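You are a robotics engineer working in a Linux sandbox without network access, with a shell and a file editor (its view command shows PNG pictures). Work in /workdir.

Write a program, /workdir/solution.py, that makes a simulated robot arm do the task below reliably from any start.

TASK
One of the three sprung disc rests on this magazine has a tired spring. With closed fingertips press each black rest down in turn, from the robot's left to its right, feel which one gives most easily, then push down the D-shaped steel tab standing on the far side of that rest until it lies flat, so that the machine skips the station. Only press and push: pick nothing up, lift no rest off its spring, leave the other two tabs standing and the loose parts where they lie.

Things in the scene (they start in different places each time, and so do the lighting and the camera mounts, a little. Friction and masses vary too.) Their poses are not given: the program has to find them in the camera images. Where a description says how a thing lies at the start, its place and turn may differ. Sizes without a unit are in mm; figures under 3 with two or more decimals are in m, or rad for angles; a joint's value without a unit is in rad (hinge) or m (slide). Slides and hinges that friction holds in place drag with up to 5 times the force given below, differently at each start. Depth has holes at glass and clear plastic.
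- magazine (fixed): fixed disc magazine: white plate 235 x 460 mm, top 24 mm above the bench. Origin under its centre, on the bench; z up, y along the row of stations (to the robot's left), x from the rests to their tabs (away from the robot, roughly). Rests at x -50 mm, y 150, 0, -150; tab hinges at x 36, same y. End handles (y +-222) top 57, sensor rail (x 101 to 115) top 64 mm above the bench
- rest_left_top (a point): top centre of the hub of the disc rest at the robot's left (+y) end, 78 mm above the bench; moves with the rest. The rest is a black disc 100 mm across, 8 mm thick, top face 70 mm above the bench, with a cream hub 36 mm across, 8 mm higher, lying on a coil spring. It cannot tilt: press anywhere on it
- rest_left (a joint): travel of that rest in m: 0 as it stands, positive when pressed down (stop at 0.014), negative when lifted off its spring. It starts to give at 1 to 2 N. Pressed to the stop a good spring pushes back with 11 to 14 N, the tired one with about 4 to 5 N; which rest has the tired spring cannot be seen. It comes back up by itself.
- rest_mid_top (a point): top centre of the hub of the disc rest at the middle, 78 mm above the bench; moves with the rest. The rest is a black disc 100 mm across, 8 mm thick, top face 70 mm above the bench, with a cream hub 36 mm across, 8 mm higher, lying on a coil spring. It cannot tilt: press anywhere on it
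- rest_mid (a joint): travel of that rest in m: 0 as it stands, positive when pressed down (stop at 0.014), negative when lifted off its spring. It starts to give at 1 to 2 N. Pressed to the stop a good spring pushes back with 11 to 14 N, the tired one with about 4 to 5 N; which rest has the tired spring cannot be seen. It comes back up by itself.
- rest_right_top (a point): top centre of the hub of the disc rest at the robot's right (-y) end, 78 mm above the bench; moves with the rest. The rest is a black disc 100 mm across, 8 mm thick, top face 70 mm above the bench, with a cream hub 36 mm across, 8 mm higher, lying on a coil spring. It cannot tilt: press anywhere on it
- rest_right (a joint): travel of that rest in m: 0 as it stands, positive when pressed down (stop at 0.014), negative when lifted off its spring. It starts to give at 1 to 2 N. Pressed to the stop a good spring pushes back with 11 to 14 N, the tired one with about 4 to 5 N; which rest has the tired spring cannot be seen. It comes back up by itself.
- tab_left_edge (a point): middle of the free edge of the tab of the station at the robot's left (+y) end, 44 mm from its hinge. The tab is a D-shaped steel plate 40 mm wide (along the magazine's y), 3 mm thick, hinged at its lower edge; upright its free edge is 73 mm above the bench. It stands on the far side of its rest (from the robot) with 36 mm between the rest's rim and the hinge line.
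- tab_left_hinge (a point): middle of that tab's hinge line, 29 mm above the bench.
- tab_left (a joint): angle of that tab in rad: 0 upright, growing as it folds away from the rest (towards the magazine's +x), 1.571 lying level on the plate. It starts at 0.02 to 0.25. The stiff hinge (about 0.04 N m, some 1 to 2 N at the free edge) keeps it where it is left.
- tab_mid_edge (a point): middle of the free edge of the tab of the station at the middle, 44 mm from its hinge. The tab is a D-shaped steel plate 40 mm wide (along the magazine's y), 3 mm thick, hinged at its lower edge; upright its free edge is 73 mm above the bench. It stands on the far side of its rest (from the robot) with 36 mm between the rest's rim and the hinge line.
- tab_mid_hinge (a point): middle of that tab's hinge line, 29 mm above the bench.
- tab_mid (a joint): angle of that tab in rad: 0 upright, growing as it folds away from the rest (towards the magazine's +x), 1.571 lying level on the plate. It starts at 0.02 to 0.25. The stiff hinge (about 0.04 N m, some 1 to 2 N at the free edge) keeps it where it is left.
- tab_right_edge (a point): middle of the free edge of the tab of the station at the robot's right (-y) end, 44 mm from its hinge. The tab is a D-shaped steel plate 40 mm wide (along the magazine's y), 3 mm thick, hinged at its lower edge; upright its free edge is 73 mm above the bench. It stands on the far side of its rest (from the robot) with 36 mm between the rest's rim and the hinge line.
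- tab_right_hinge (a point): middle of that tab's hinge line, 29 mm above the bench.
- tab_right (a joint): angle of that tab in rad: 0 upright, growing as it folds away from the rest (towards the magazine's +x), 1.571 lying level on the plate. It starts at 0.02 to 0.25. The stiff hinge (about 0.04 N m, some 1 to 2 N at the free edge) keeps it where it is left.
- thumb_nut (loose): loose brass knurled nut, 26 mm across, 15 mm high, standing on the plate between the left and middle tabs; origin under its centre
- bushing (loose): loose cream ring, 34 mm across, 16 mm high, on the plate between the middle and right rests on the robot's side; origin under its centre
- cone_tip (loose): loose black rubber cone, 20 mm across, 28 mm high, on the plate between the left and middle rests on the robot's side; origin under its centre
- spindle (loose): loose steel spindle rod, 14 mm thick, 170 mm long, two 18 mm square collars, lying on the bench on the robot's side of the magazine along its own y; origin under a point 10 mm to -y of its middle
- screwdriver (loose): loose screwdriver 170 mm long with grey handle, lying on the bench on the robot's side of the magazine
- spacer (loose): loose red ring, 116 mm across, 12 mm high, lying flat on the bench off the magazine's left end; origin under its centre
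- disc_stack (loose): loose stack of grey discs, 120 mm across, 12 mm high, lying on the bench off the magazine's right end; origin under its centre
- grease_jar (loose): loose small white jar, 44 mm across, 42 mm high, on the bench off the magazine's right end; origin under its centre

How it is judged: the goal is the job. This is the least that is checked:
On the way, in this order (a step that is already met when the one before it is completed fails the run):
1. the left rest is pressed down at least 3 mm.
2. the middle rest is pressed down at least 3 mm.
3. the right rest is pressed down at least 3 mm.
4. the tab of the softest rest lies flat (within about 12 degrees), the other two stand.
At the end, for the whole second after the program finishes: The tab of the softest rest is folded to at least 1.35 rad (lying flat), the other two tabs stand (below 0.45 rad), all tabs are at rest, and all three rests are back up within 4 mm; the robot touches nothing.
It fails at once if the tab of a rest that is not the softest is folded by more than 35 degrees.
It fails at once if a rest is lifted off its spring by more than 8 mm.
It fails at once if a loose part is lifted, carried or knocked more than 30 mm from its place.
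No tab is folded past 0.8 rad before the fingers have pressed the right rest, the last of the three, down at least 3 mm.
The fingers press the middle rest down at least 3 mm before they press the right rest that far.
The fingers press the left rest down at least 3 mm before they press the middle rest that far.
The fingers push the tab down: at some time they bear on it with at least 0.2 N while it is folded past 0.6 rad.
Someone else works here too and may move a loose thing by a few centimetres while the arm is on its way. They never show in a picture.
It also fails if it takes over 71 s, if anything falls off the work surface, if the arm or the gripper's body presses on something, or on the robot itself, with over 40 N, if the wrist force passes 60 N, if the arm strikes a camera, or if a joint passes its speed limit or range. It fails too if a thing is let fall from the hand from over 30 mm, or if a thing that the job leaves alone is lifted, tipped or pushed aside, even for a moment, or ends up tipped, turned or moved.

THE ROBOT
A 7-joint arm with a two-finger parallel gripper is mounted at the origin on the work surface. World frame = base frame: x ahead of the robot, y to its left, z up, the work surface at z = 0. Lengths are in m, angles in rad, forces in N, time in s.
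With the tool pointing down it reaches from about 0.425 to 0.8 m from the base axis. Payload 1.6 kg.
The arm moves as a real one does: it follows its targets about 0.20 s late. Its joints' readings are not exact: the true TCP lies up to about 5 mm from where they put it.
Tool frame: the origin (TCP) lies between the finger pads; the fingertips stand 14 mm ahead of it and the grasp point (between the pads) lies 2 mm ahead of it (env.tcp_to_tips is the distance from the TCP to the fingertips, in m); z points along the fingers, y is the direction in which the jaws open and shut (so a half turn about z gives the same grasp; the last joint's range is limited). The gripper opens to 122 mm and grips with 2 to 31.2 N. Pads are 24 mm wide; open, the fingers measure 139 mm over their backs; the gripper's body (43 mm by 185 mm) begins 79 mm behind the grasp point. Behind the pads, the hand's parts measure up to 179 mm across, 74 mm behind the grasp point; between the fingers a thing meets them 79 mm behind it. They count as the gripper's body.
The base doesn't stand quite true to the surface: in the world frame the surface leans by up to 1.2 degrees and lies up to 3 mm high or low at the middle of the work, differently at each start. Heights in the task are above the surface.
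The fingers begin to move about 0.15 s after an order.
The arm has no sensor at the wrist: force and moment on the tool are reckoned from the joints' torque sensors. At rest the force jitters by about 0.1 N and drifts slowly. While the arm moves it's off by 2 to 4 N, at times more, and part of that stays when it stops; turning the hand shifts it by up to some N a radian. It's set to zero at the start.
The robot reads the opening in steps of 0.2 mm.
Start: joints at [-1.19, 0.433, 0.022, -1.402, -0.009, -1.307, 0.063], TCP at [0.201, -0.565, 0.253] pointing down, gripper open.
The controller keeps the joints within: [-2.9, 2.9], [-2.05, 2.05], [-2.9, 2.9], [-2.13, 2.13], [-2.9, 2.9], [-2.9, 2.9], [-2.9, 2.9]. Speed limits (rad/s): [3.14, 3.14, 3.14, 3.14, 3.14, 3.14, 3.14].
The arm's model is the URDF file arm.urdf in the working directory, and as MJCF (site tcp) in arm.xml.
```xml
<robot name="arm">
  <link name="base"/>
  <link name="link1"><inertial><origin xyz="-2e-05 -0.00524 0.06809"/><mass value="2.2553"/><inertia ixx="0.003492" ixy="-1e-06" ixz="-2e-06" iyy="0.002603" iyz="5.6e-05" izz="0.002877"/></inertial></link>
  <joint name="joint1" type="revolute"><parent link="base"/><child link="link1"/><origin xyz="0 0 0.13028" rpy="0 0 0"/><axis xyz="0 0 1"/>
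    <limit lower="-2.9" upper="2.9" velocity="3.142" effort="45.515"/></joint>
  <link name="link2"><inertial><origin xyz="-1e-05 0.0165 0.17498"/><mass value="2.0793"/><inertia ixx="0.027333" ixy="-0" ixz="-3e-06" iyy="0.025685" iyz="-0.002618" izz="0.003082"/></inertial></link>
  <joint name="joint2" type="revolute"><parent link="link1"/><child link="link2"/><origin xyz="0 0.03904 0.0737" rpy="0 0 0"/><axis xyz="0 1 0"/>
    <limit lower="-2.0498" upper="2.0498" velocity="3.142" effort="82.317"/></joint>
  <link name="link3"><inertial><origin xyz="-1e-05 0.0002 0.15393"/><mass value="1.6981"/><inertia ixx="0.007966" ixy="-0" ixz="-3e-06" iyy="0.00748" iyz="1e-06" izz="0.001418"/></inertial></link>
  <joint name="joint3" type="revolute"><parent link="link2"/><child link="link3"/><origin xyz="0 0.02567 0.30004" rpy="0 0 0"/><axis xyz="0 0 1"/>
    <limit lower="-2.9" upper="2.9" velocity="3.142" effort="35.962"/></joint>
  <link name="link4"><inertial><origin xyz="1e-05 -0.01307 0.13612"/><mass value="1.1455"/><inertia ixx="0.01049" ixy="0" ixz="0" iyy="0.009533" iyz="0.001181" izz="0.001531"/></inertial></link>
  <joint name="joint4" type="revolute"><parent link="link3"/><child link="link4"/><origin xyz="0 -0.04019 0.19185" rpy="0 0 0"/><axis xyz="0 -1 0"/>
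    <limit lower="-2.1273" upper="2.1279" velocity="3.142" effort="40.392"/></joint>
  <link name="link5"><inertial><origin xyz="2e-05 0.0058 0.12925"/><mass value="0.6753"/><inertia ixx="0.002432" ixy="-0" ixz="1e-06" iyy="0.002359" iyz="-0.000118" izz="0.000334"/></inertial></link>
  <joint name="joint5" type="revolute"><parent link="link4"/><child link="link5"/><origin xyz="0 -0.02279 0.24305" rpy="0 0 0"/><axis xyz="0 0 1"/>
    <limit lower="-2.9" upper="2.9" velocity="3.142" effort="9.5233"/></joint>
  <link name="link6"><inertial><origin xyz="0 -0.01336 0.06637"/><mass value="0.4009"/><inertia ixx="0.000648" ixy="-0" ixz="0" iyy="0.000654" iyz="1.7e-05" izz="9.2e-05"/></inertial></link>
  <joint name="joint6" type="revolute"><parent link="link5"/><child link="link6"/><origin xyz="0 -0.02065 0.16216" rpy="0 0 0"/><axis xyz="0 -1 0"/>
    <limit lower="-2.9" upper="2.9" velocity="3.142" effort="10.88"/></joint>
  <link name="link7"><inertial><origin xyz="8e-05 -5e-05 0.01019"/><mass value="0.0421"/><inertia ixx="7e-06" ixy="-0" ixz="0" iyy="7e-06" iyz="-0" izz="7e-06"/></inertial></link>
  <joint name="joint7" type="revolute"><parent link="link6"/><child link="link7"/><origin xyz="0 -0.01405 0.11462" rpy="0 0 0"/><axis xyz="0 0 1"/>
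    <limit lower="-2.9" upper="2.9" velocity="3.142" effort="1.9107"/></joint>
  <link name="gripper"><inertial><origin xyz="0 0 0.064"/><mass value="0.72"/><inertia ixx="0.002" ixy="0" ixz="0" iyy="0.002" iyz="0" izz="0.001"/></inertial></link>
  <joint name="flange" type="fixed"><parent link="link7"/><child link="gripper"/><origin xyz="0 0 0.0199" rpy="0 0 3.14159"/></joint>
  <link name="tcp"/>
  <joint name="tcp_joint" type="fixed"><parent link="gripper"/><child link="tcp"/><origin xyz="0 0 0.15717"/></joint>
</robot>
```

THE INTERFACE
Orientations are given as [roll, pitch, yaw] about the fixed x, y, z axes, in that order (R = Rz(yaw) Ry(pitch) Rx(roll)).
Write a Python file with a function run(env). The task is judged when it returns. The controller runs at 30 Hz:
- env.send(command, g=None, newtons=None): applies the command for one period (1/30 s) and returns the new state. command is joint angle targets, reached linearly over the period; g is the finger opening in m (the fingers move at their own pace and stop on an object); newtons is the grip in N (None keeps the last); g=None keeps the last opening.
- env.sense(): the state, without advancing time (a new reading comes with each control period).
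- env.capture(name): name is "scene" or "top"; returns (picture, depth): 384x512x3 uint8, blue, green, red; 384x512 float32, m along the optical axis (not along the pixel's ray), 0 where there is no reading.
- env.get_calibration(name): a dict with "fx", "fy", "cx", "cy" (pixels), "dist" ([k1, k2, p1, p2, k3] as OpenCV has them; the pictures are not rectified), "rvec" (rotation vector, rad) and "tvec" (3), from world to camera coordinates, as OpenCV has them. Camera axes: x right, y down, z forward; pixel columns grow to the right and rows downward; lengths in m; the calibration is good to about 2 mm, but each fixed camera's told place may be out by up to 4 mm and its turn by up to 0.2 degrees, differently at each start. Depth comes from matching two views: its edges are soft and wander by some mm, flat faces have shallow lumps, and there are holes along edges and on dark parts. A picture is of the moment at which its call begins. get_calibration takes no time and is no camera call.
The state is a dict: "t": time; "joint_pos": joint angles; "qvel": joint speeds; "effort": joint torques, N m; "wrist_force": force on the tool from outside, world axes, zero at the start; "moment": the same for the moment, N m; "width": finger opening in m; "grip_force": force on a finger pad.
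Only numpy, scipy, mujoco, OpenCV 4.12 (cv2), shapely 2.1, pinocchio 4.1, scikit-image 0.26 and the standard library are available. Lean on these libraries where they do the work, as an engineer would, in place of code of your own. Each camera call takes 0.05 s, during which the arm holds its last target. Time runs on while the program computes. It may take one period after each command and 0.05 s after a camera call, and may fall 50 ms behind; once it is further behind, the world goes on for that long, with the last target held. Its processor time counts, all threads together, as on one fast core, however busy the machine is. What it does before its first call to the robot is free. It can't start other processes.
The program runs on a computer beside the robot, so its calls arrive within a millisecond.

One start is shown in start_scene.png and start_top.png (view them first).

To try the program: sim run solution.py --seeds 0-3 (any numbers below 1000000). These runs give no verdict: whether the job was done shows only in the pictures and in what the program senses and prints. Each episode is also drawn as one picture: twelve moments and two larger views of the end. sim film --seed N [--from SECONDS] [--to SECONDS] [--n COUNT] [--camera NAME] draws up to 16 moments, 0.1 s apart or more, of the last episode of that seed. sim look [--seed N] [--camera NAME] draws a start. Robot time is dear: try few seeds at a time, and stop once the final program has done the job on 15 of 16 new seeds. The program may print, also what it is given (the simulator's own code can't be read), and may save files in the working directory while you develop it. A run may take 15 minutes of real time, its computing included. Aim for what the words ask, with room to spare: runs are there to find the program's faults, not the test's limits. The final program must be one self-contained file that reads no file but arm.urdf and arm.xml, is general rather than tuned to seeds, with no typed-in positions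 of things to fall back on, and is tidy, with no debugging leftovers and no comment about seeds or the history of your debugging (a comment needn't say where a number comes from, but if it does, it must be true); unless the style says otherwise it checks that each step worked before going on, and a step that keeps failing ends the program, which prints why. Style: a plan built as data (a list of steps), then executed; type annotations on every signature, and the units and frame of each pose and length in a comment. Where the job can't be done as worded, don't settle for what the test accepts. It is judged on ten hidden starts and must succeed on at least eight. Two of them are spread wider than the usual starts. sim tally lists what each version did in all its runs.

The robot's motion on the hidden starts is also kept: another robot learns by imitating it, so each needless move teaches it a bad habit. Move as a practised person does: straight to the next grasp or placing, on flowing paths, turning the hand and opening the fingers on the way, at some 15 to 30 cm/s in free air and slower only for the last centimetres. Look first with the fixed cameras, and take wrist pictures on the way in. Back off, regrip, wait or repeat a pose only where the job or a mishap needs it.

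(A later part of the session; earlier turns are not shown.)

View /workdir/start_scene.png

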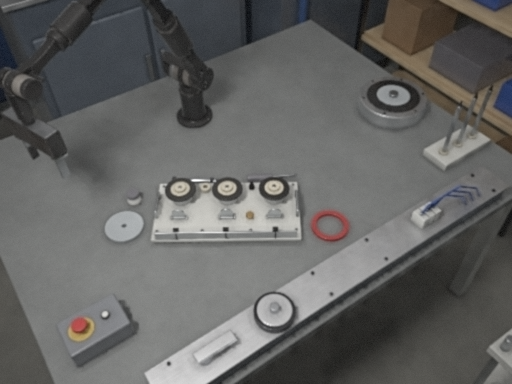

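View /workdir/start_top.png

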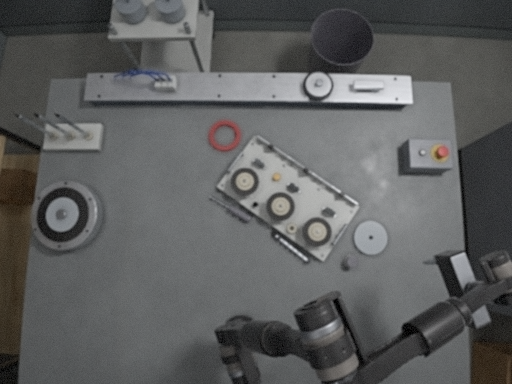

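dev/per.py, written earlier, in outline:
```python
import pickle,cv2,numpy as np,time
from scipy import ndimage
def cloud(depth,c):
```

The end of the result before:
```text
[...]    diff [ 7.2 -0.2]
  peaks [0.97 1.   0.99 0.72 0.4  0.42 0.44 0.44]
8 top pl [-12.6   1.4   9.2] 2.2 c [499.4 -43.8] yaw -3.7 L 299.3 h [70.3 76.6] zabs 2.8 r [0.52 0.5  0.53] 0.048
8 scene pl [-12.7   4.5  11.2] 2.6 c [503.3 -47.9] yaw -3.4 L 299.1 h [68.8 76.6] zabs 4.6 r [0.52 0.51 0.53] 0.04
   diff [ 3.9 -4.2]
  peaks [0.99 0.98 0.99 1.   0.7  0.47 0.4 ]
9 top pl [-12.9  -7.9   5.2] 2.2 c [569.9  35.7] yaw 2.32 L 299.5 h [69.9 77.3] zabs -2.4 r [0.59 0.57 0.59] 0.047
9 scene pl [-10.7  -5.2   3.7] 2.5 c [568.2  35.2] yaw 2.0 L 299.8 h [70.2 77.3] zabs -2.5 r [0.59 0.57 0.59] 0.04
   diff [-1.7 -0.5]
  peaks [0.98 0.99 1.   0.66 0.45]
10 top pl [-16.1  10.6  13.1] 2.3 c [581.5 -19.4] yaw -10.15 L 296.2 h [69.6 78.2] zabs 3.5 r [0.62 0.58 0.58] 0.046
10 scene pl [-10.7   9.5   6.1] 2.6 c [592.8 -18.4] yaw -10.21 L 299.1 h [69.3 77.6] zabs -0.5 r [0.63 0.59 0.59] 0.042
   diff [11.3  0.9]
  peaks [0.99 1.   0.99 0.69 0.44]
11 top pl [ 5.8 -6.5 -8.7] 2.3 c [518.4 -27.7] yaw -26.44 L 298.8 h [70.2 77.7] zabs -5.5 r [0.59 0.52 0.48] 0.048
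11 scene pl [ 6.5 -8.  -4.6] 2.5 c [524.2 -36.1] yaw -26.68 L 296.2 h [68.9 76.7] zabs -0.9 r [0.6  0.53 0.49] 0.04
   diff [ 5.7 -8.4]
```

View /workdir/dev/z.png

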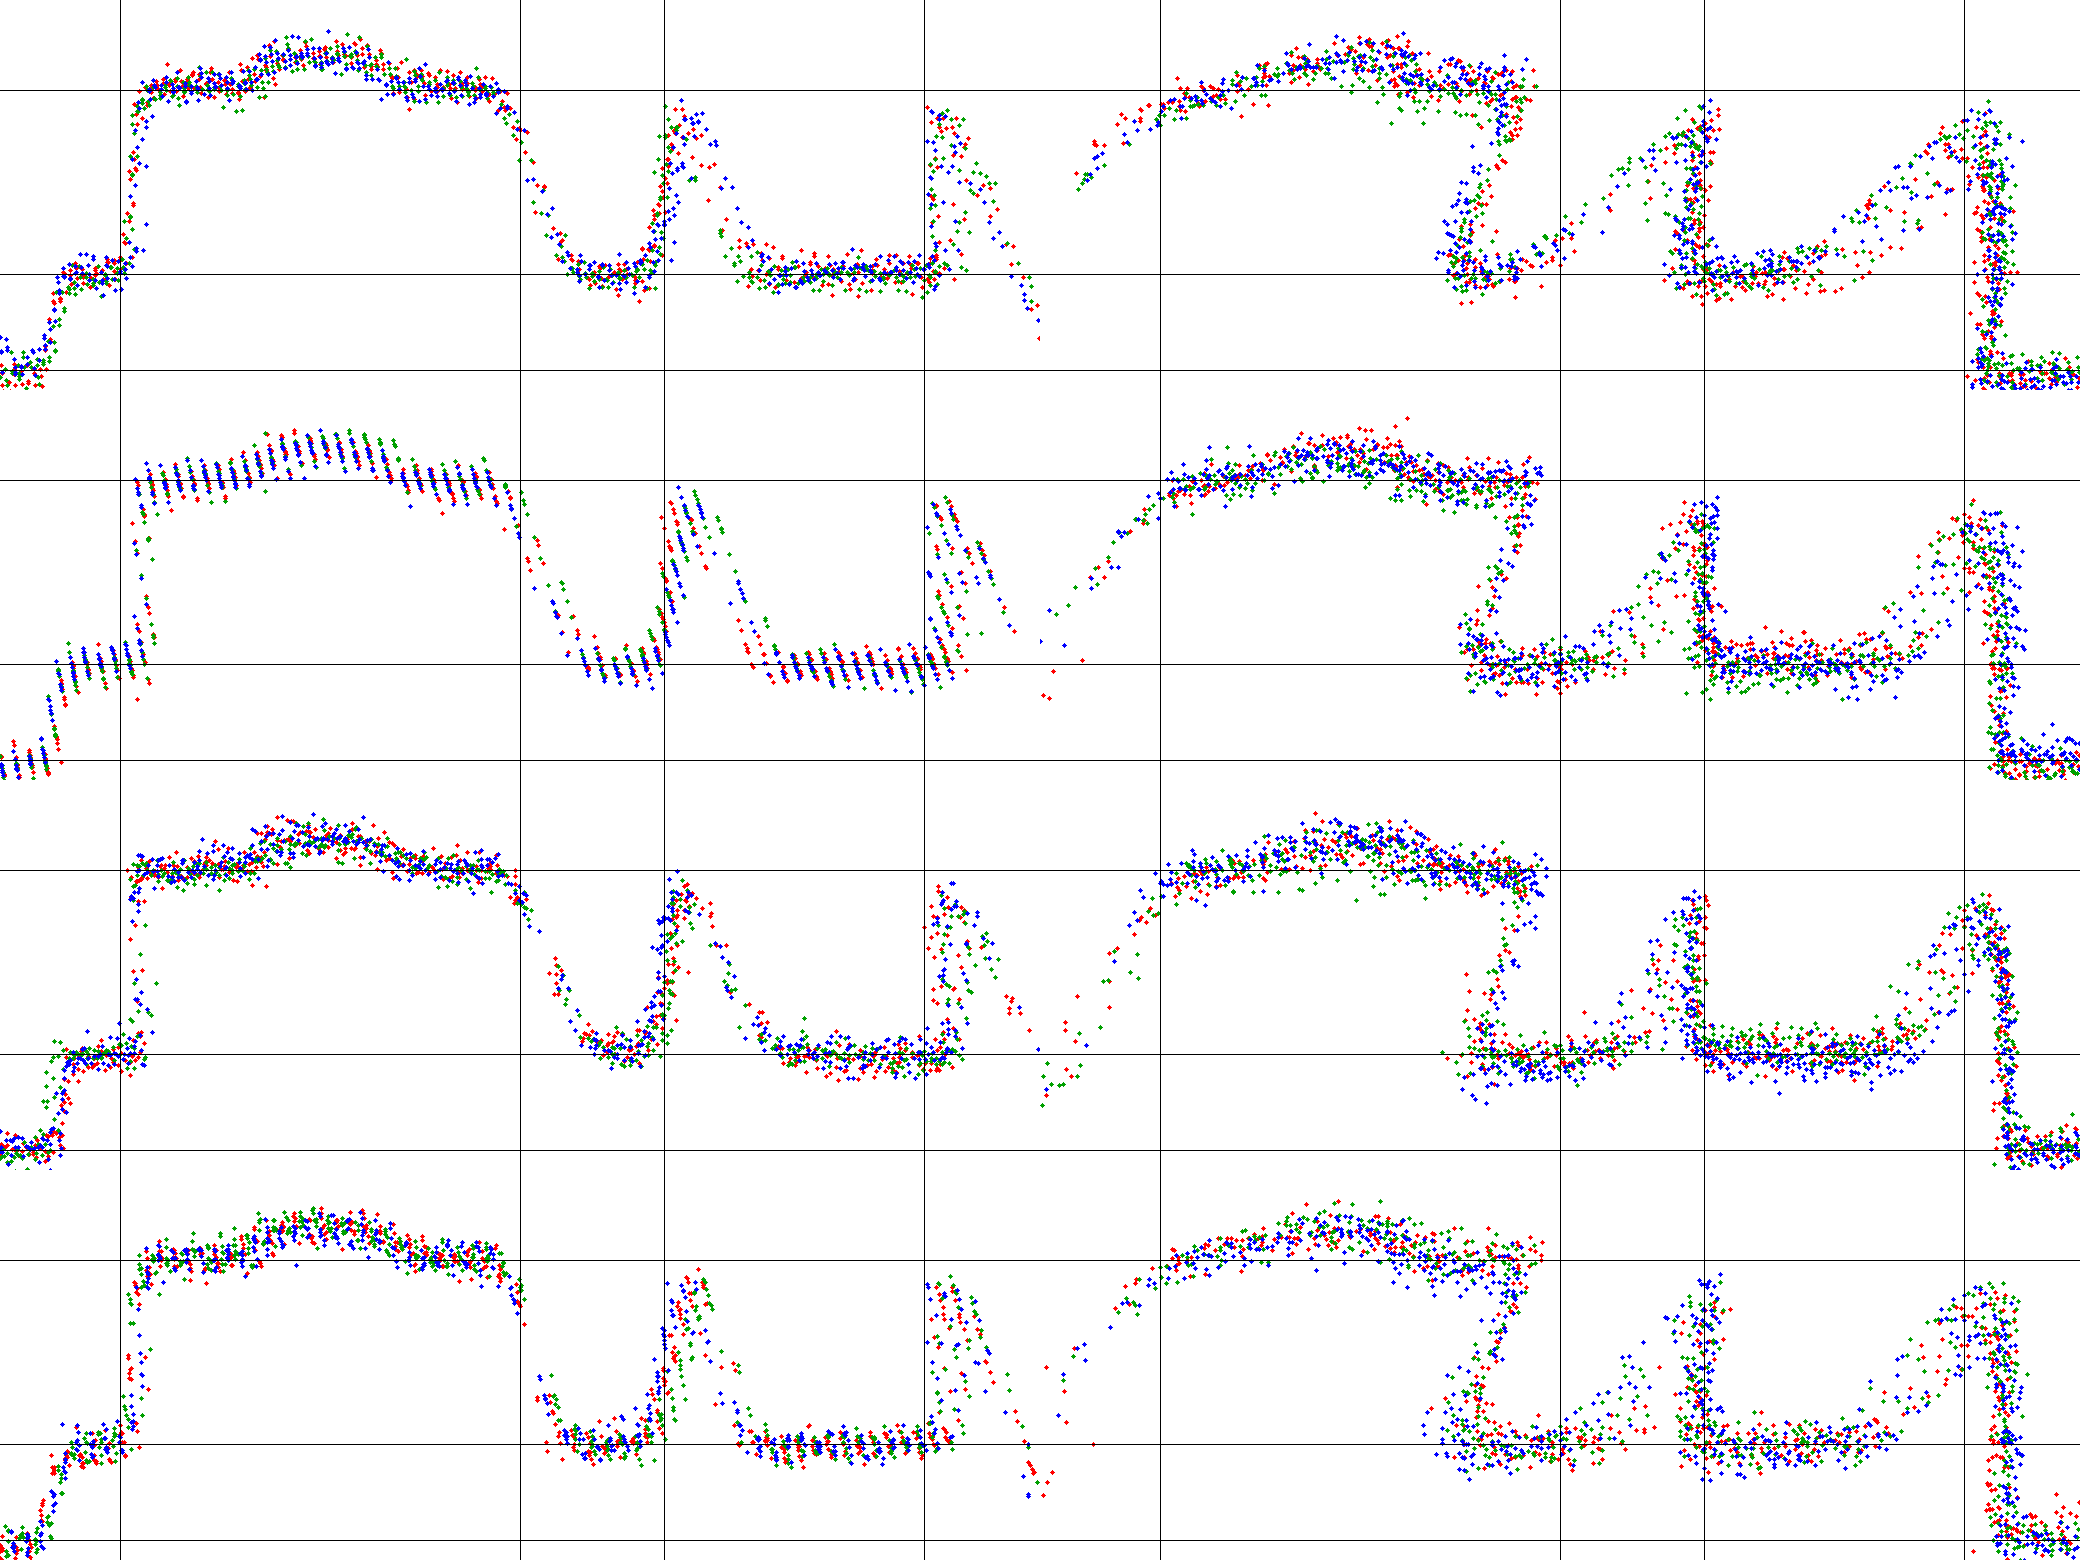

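```bash
cd /workdir; cat > dev/per2.py <<'E'
import sys;sys.path.insert(0,'dev')
from per import *
import itertools
tiles=[];D=[]
for k in range(12):
    d=pickle.load(open(f'dev/g{k}.pkl','rb'));res=[];row=[]
    for n in('top','scene'):
        c=d[n+'_cal'];P=cloud(d[n][1],c);w,s=plane(P)
        h=P[:,2]-P[:,:2]@w[:2]-w[2]
        S=P[(abs(h-.073)<.012)&(np.hypot(P[:,0],P[:,1])<.95)&(P[:,0]>0)]
        if n=='top':
            g=np.zeros((200,400),'f4');ij=((S[:,:2]+[0,1])/.005).astype(int);g[ij[:,0],ij[:,1]]=1
            yy,xx=np.mgrid[-14:15,-14:15];rr=np.hypot(xx,yy)*.005
            ker=(rr<.047)/(rr<.047).sum()-((rr>.056)&(rr<.07))/((rr>.056)&(rr<.07)).sum()
            sc=cv2.filter2D(g,-1,ker);pk=np.argwhere((sc==ndimage.maximum_filter(sc,15))&(sc>.4))
            C=(pk+.5)*.005-[0,1]
            best=min(itertools.permutations(range(len(C)),3),key=lambda t:abs(np.linalg.norm(C[t[0]]-C[t[2]])-.3)+np.linalg.norm(C[t[0]]+C[t[2]]-2*C[t[1]])+(C[t[0]][1]<C[t[2]][1]))
            C=C[list(best)]
        K=np.array([[c['fx'],0,c['cx']],[0,c['fy'],c['cy']],[0,0,1]])
        cs=[]
        gray=cv2.cvtColor(d[n][0],cv2.COLOR_BGR2GRAY).astype('f4')
        for c0 in C:
            o=np.mgrid[-64:65,-64:65].reshape(2,-1).T*.001;xy=c0+o
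            uv=cv2.projectPoints(np.c_[xy,xy@w[:2]+w[2]+.07],c['rvec'],c['tvec'],K,c['dist'])[0].reshape(129,129,2).astype('f4')
            pa=cv2.remap(gray,uv,None,cv2.INTER_LINEAR)
            rr=np.hypot(*np.mgrid[-44:45,-44:45]);ker=np.clip((34-rr)/4,-1,1)*(abs(rr-34)<10);ker[abs(rr-34)<10]-=ker[abs(rr-34)<10].mean()
            sc=cv2.matchTemplate(pa,ker.astype('f4'),cv2.TM_CCORR);i=np.array(np.unravel_index(sc.argmax(),sc.shape))
            cs.append(c0+(i-20)*.001)
            t=cv2.cvtColor(pa.astype('u1'),cv2.COLOR_GRAY2BGR);cv2.circle(t,(int(i[1]+44),int(i[0]+44)),34,(0,0,255));row.append(t)
        cs=np.array(cs);y=cs[0]-cs[2];yaw=np.arctan2(-y[0],y[1]);m=cs.mean(0);res.append(np.r_[m,m@w[:2]+w[2]])
        print(k,n,(res[-1]*1000).round(1),round(np.degrees(yaw),2),round(np.linalg.norm(y)*1000,1),((cs[1]-m)*1000).round(1))
    D.append(res[1]-res[0]);tiles.append(np.hstack(row))
D=np.array(D)*1000;print(D.round(1),D.mean(0),D.std(0))
cv2.imwrite('dev/z.png',np.hstack([np.vstack(tiles[:6]),np.vstack(tiles[6:])]))
E
python3 dev/per2.py
```

View /workdir/dev/z.png

```text
0 top [ 481.5 -101.5    4.2] -25.71 299.7 [-0. -0.]
0 scene [ 481.8 -100.8    6.9] -25.46 300.1 [-0.3  0.3]
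1 top [ 579.5 -100.2    6.8] 0.77 299.0 [ 0.  -0.3]
1 scene [ 584.5 -101.5    3.7] 0.77 298.0 [ 0. -0.]
2 top [576.5 -63.2   4.5] 8.1 298.0 [-0.  -0.3]
2 scene [571.5 -60.2   2.2] 8.05 300.0 [ 0.  -0.3]
3 top [489.5 119.2  -0.8] -3.45 299.5 [0.  0.3]
3 scene [485.5 119.2   5.7] -3.45 299.5 [0.  0.3]
4 top [579.8  11.2  -4.9] -14.08 300.0 [-0.3  0.3]
4 scene [581.5  10.2  -6.9] -14.27 300.3 [0.  0.3]
5 top [459.5 101.5   2.3] 8.83 299.6 [0. 0.]
5 scene [458.5  97.5   3.7] 9.21 299.9 [0. 0.]
6 top [550.5   6.5   3.6] 7.7 298.7 [0. 0.]
6 scene [556.8   6.5  -6.3] 7.83 300.8 [-0.3  0. ]
7 top [496.8  36.2   1.3] -28.02 300.2 [-0.3  0.3]
7 scene [497.5  38.8   6.4] -28.37 298.9 [-0.  -0.3]
8 top [500.8 -42.2   2.8] -3.64 299.6 [-0.3 -0.3]
8 scene [498.5 -44.2   4.6] -3.83 299.7 [ 0.  -0.3]
9 top [570.8  37.5  -2.4] 2.1 300.2 [-0.3  0. ]
9 scene [567.8  35.5  -2.5] -0.2 290.0 [-4.3  4. ]
10 top [583.5 -18.5   3.5] -10.03 298.6 [0. 0.]
10 scene [ 5.802e+02 -1.280e+01 -3.000e-01] -10.56 300.1 [-13.7   2.3]
11 top [519.5 -25.8  -5.5] -26.48 300.5 [0.  0.3]
11 scene [520.2 -32.5  -0.9] -26.39 299.2 [0.3 0. ]
[[ 0.3  0.7  2.7]
 [ 5.  -1.3 -3.1]
 [-5.   3.  -2.3]
 [-4.   0.   6.5]
 [ 1.7 -1.  -2. ]
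 [-1.  -4.   1.4]
 [ 6.3  0.  -9.9]
 [ 0.7  2.7  5.1]
 [-2.3 -2.   1.8]
 [-3.  -2.  -0.1]
 [-3.3  5.7 -3.8]
 [ 0.7 -6.7  4.6]] [-0.33333333 -0.41666667  0.08025059] [3.35548197 3.1332299  4.41305933]
```

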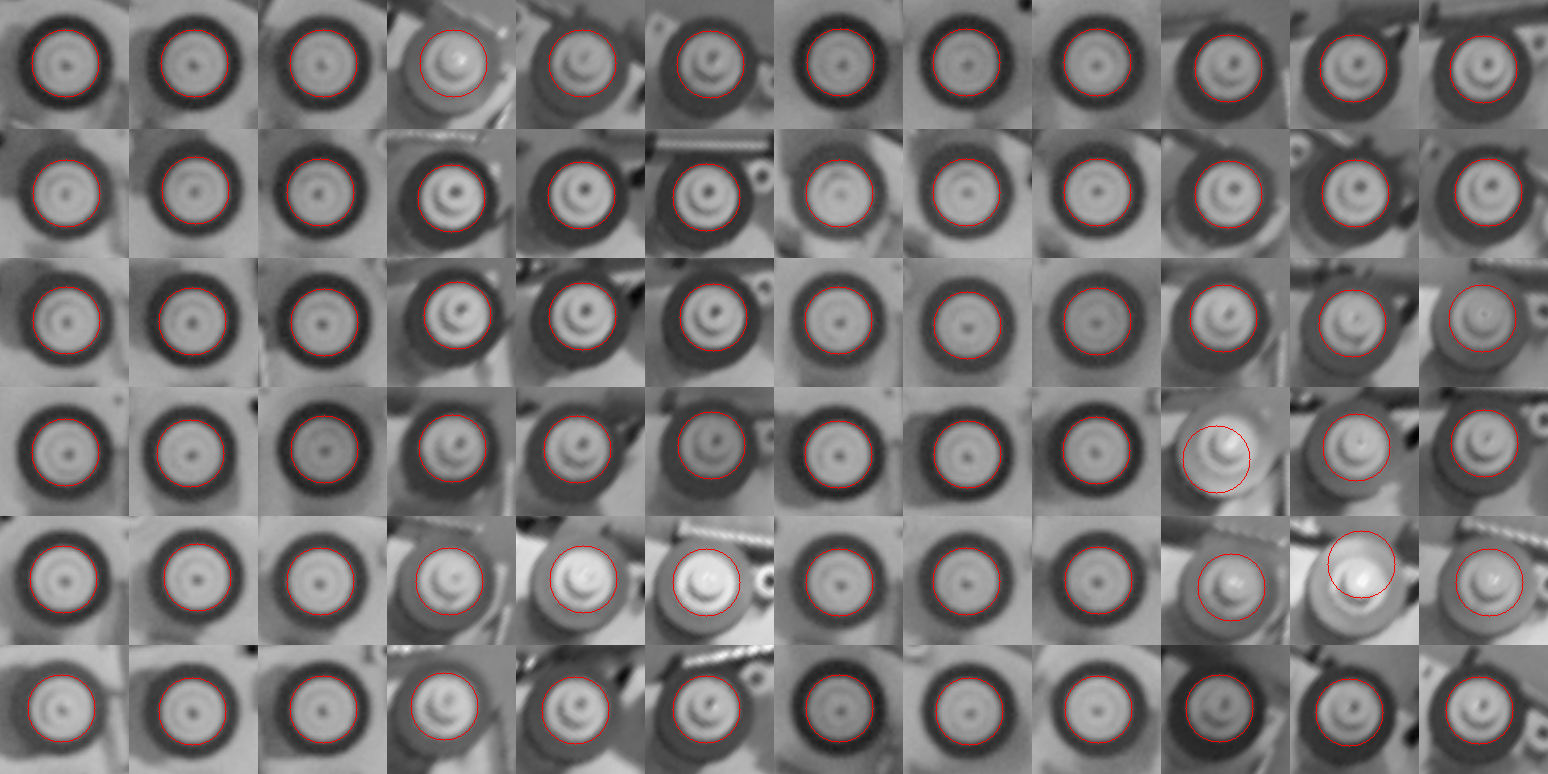

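```bash
cd /workdir; cat > dev/base.py <<'E'
from __future__ import annotations

import itertools
from dataclasses import dataclass
from typing import Any, Callable

import cv2
import mujoco
import numpy as np
from scipy import ndimage
from scipy.spatial.transform import Rotation

Array = np.ndarray
DT = 1 / 30
STATIONS = {"left": 0.150, "middle": 0.0, "right": -0.150}
REST_X, REST_RADIUS, CREAM_RADIUS, DISC_Z, HUB_Z = -0.050, 0.050, 0.034, 0.070, 0.078
CAMERA_WEIGHTS = {"top": 0.6, "scene": 0.4}
class StepFailed(Exception): pass

class View:
    def __init__(self, env, name):
        picture, depth = env.capture(name)
        cal = env.get_calibration(name)
        self.grey = cv2.cvtColor(picture, cv2.COLOR_BGR2GRAY).astype(np.float32)
        self.K = np.array([[cal["fx"], 0, cal["cx"]], [0, cal["fy"], cal["cy"]], [0, 0, 1]])
        self.dist, self.rvec, self.tvec = (np.asarray(cal[k], float) for k in ("dist", "rvec", "tvec"))
        rows, cols = np.nonzero(depth > 0)
        rays = cv2.undistortPoints(np.c_[cols, rows].astype(np.float32)[:, None], self.K, self.dist)[:, 0]
        in_camera = np.c_[rays, np.ones(len(rays))] * depth[rows, cols][:, None]
        self.points = P = (in_camera - self.tvec) @ cv2.Rodrigues(self.rvec)[0]
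        r=np.hypot(P[:,0],P[:,1])
        Q=P[(r>.2)&(r<.9)&(P[:,0]>.15)&(abs(P[:,2])<.03)][::5]
        A=np.c_[Q[:,:2],np.ones(len(Q))];k=np.ones(len(Q),bool)
        for tol in(.015,.008,.005,.005):
            w=np.linalg.lstsq(A[k],Q[k,2],rcond=None)[0];k=abs(A@w-Q[:,2])<tol
        self.bench=w
    def lift(self,xy,h): return np.c_[xy,xy@self.bench[:2]+self.bench[2]+h]

def locate(env):
    V={n:View(env,n) for n in CAMERA_WEIGHTS}
    v=V['top'];P=v.points;h=P[:,2]-v.lift(P[:,:2],0)[:,2]
    S=P[(abs(h-.073)<.012)&(np.hypot(P[:,0],P[:,1])<.95)&(P[:,0]>0)]
    g=np.zeros((200,400),'f4');ij=((S[:,:2]+[0,1])/.005).astype(int);g[ij[:,0],ij[:,1]]=1
    rr=np.hypot(*np.mgrid[-14:15,-14:15])*.005
    ker=(rr<.047)/(rr<.047).sum()-((rr>.056)&(rr<.07))/((rr>.056)&(rr<.07)).sum()
    sc=cv2.filter2D(g,-1,ker);pk=np.argwhere((sc==ndimage.maximum_filter(sc,15))&(sc>.6))
    C=(pk+.5)*.005-[0,1]
    best=min(itertools.permutations(range(len(C)),3),key=lambda t:abs(np.linalg.norm(C[t[0]]-C[t[2]])-.3)+np.linalg.norm(C[t[0]]+C[t[2]]-2*C[t[1]])+(C[t[0]][1]<C[t[2]][1]))
    C=np.array([S[np.linalg.norm(S[:,:2]-c,axis=1)<.06,:2].mean(0) for c in C[list(best)]])
    y=C[0]-C[2];y/=np.linalg.norm(y);C=C.mean(0)+np.outer([.15,0,-.15],y)
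    mid=0;w=0
    for n,v in V.items():
        sh=[]
        for c0 in C:
            o=np.mgrid[-64:65,-64:65].reshape(2,-1).T*.001
            uv=cv2.projectPoints(v.lift(c0+o,.07),v.rvec,v.tvec,v.K,v.dist)[0].reshape(129,129,2).astype('f4')
            pa=cv2.remap(v.grey,uv,None,cv2.INTER_LINEAR)
            rr=np.hypot(*np.mgrid[-44:45,-44:45]);ker=np.clip((34-rr)/4,-1,1)*(abs(rr-34)<10);ker[abs(rr-34)<10]-=ker[abs(rr-34)<10].mean()
            sc=cv2.matchTemplate(pa,ker.astype('f4'),cv2.TM_CCORR);sh.append((np.array(np.unravel_index(sc.argmax(),sc.shape))-20)*.001)
        mid=mid+CAMERA_WEIGHTS[n]*v.lift((C[1]+np.median(sh,0))[None],.07)[0];w=w+CAMERA_WEIGHTS[n]*v.bench
    z=np.r_[-w[:2],1];z/=np.linalg.norm(z);y=np.r_[y,y@w[:2]];y/=np.linalg.norm(y)
    R=np.c_[np.cross(y,z),y,z]
    return R,mid-R@[REST_X,0,DISC_Z]

class Arm:
    def __init__(s,env):
        s.env=env;s.m=mujoco.MjModel.from_xml_path('arm.xml');s.d=mujoco.MjData(s.m)
        s.state=env.sense();s.q=np.array(s.state['joint_pos']);s.log=[]
    def fk(s,q):
        s.d.qpos[:]=q;mujoco.mj_kinematics(s.m,s.d);R=s.d.site_xmat[0].reshape(3,3).copy()
        return s.d.site_xpos[0]+R[:,2]*s.env.tcp_to_tips,R
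    def ik(s,p,R,q):
        J=np.zeros((6,7));q=q.copy()
        for _ in range(4):
            p0,R0=s.fk(q);mujoco.mj_comPos(s.m,s.d);mujoco.mj_jac(s.m,s.d,J[:3],J[3:],p0,s.m.site_bodyid[0])
            e=np.r_[p-p0,Rotation.from_matrix(R@R0.T).as_rotvec()]
            q+=J.T@np.linalg.solve(J@J.T+1e-5*np.eye(6),e)
        return q
def timed(pts,v,acc=1.0):
    ds=np.linalg.norm(np.diff(pts,axis=0),axis=1);v=v.copy();v[0]=v[-1]=0
    for i in range(len(ds)):v[i+1]=min(v[i+1],np.sqrt(v[i]**2+2*acc*ds[i]))
    for i in range(len(ds))[::-1]:v[i]=min(v[i],np.sqrt(v[i+1]**2+2*acc*ds[i]))
    t=np.r_[0,np.cumsum(2*ds/(v[1:]+v[:-1]))];T=np.arange(DT,t[-1]+DT,DT)
    return np.stack([np.interp(T,t,pts[:,i]) for i in range(3)],1)
def bez(c,n=60):
    from scipy.interpolate import BPoly
    return BPoly(np.array(c,float)[:,None],[0,1])(np.linspace(0,1,n+1)[1:])
def run(env):
    import pickle,os
    a=Arm(env);R,o=locate(env);print('t',env.sense()['t'],o,R[:,0])
    p0,R0=a.fk(a.q);cur=R.T@(p0-o)
    Rt=min((np.c_[np.cross(s*R[:,0],-R[:,2]),s*R[:,0],-R[:,2]] for s in(1,-1)),key=lambda M:-np.trace(M@R0.T))
    rv=Rotation.from_matrix(Rt@R0.T).as_rotvec();print(rv)
    caps=[]
    def go(segs,tag,turn=False,hold=0,guard=None):
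        nonlocal cur
        pts=[cur[None]];v=[[0]]
        for c,sp in segs:
            b=bez([pts[-1][-1]]+c);pts.append(b);v[-1][-1]=min(v[-1][-1],sp);v.append([sp]*len(b))
        X=timed(np.vstack(pts),np.concatenate(v).astype(float));X=np.vstack([X]+[X[-1:]]*hold)
        for i,x in enumerate(X):
            u=min(1,i/(len(X)*.5)) if turn else 1;u=u*u*(3-2*u)
            a.q=a.ik(o+R@x,Rotation.from_rotvec(rv*u).as_matrix()@R0,a.q);st=env.send(a.q,g=0.0);cur=x
            a.log.append(np.r_[tag,st['t'],x,R.T@(a.fk(st['joint_pos'])[0]-o),R.T@st['wrist_force'],st['width'],a.q,st['joint_pos']])
            if guard and a.log[-1][10]>guard:break
    for i,y in enumerate(STATIONS.values()):
        h=np.array([REST_X,y,HUB_Z]);up=np.array([0,0,1.])
        segs=[([cur+up*.014],.07),([cur+up*.05,h+up*.05,h+up*.012],.25)] if i else [([h+up*.09,h+up*.012],.3)]
        go(segs+[([h-up*.012],.025)],i,turn=i==0,hold=15,guard=22)
    go([([cur+up*.014],.07),([cur+up*.05,[0,0,.12],[.008,0,.082]],.25),([[.024,0,.064]],.04)],3,hold=10,guard=15)
    caps.append((env.capture('scene'),env.get_calibration('scene')))
    for th in np.linspace(.15,1.57,3)[:0]:pass
    go([([[.042,0,.064],[.058,0,.048],[.058,0,.036]],.05),([[.058,0,.027]],.015)],4,hold=10,guard=15)
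    go([([cur+up*.09],.2)],5,hold=10)
    caps.append((env.capture('scene'),env.get_calibration('scene')))
    k=len([f for f in os.listdir('dev') if f.startswith('log')]);pickle.dump((np.array(a.log),caps,R,o),open(f'dev/log{k}.pkl','wb'))
E
sim run dev/base.py --seeds 0-1
cat > dev/plot.py <<'E'
import pickle,sys,numpy as np,cv2
def panel(x,ys,title,W=900,H=300,yl=None):
    im=np.full((H,W,3),255,'u1');lo,hi=yl or (min(y.min() for y in ys),max(y.max() for y in ys))
    X=lambda v:(40+(v-x.min())/(np.ptp(x))*(W-50));Y=lambda v:H-20-(v-lo)/(hi-lo)*(H-40)
    for g in np.linspace(lo,hi,6):cv2.line(im,(40,int(Y(g))),(W,int(Y(g))),(220,220,220));cv2.putText(im,f'{g:.1f}',(0,int(Y(g))),0,.4,0)
    for g in np.linspace(x.min(),x.max(),10):cv2.putText(im,f'{g:.1f}',(int(X(g))-10,H-4),0,.4,0)
    for y,c in zip(ys,[(0,0,255),(0,160,0),(255,0,0),(0,0,0)]):cv2.polylines(im,[np.c_[X(x),Y(y)].astype('i4')],False,c)
    cv2.putText(im,title,(50,14),0,.5,0);return im
if __name__=='__main__':
  cols=[]
  for k in sys.argv[1:]:
    L=pickle.load(open(f'dev/log{k}.pkl','rb'))[0];t=L[:,1]
    m=L[:,0]<3;m&=L[:,7]<.1
    cols.append(np.vstack([panel(t,[L[:,4]*1e3,L[:,7]*1e3],'z',yl=(20,120)),panel(t,list(L[:,8:11].T),'F'),panel(t,list((L[:,5:8]-L[:,2:5]).T*1e3),'err',yl=(-10,10)),panel(L[m,7]*1e3,[L[m,10]],'F-z')]))
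  cv2.imwrite('dev/z.png',np.hstack(cols))
E
python3 dev/plot.py 0 1; ls pics
```

View /workdir/dev/z.png

```text
seed 0: ran (16.01 s, 0.17 s of it while the program computed)
  peaks (forces smoothed over 0.04 s; joint_speed as a share of its limit): {'wrist_N': 9.49, 'joint_speed': 0.39}
  printed:
    t 0.1583 [ 0.52686074 -0.12174271  0.00488753] [ 0.90482311 -0.42574025 -0.00635385]
    [ 0.00511999  0.01333466 -0.78302558]
seed 1: ran (12.49 s, 0.16 s of it while the program computed)
  peaks (forces smoothed over 0.04 s; joint_speed as a share of its limit): {'wrist_N': 15.23, 'joint_speed': 0.34}
  printed:
    t 0.1667 [ 0.62835166 -0.00215166 -0.00635672] [ 0.96807899 -0.25019758 -0.01497462]
    [-0.00966532  0.02152493 -0.59107674]
seed 0 drawn, picture: /workdir/pics/film_14_0.png
seed 1 drawn, picture: /workdir/pics/film_14_1.png
2 run
film_14_0.png
film_14_1.png
```

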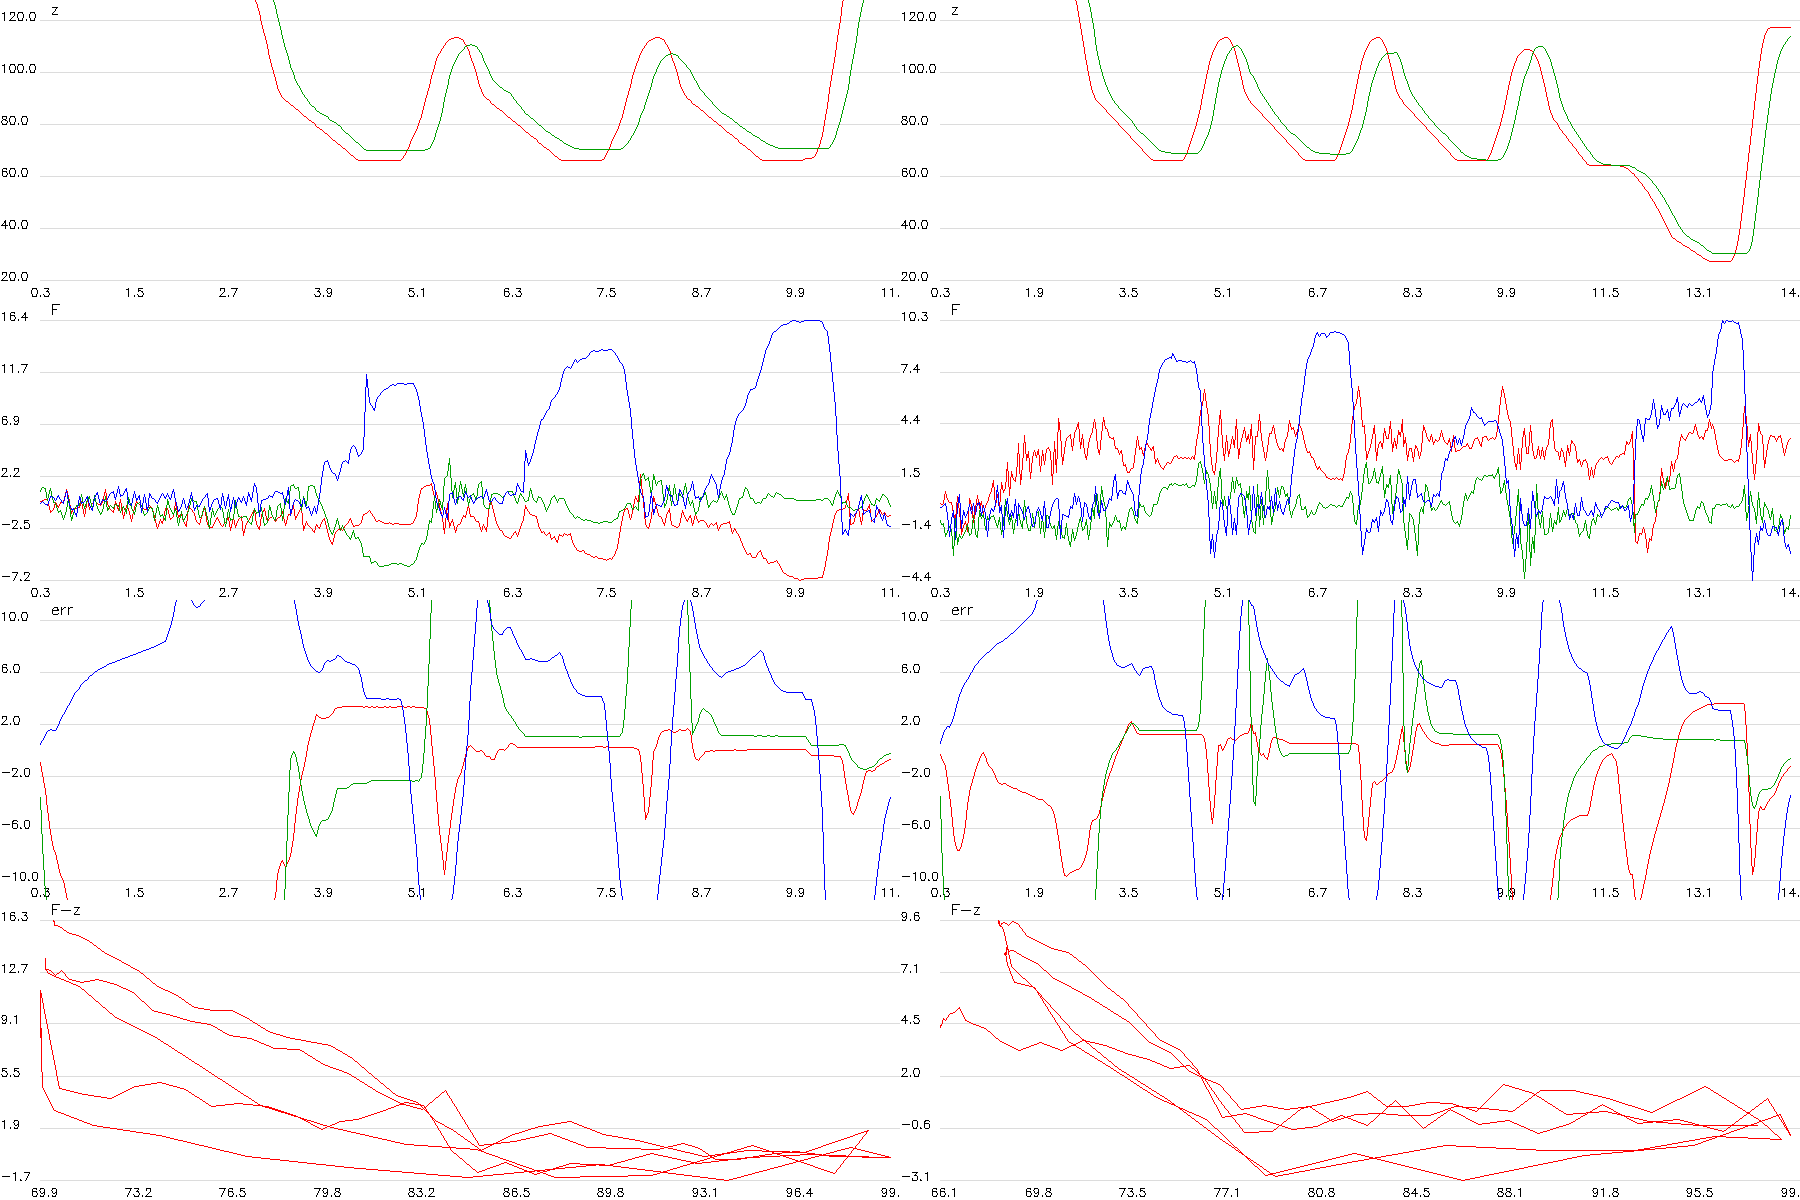

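View /workdir/pics/film_14_0.png

```bash
cd /workdir; sim film --seed 0 --from 11 --to 14.2 --n 9; sim film --seed 0 --camera xx; sim look --seed 0 --camera xx
```

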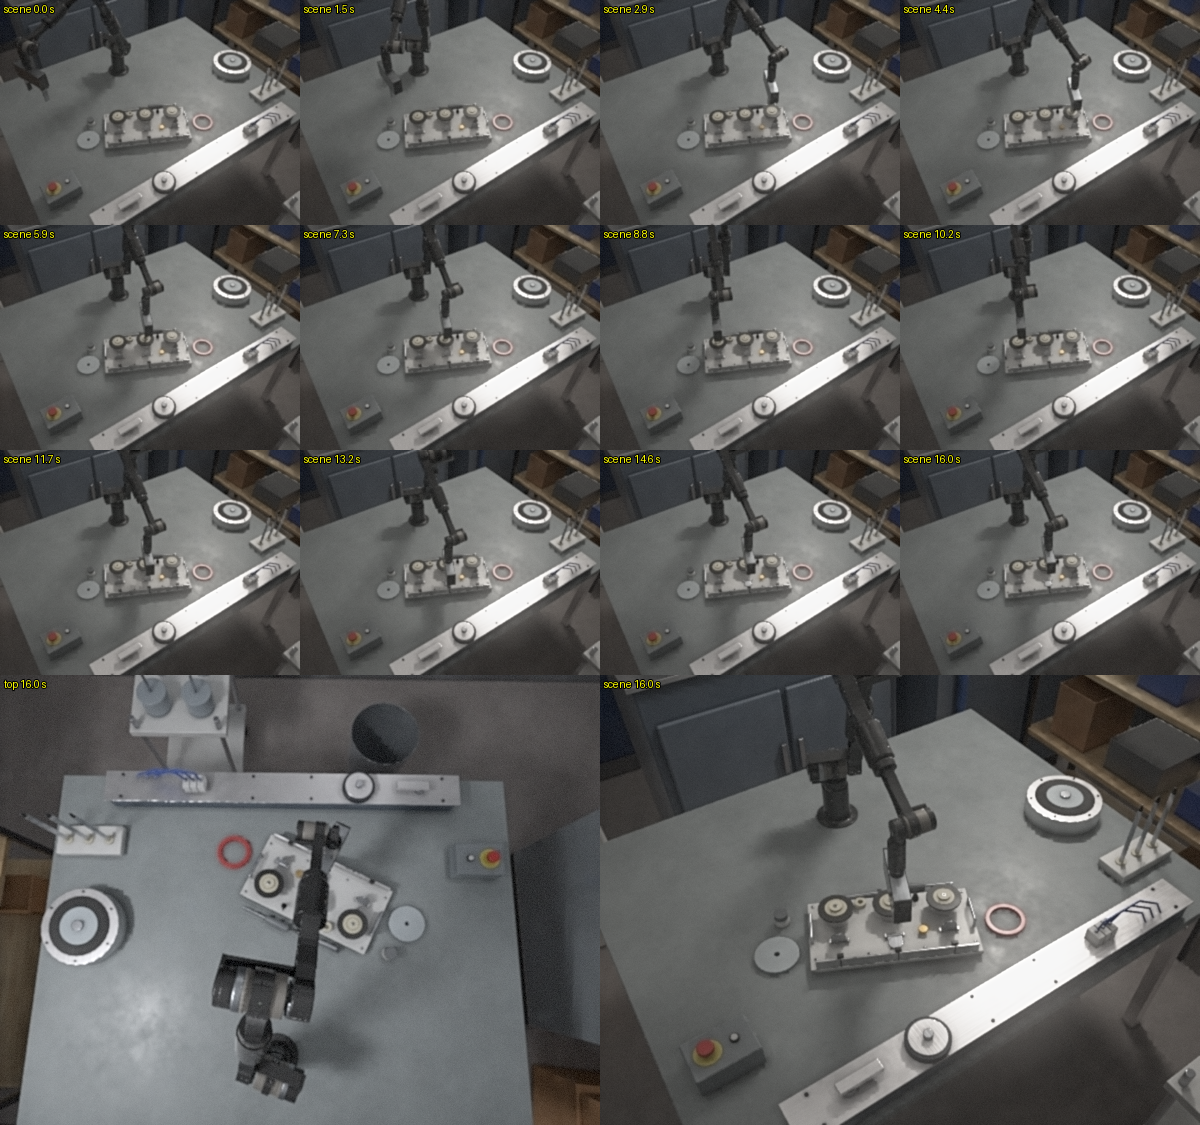

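```text
picture: /workdir/pics/part_0_0.png
refused: cameras: scene, top
refused: cameras: scene, top
```

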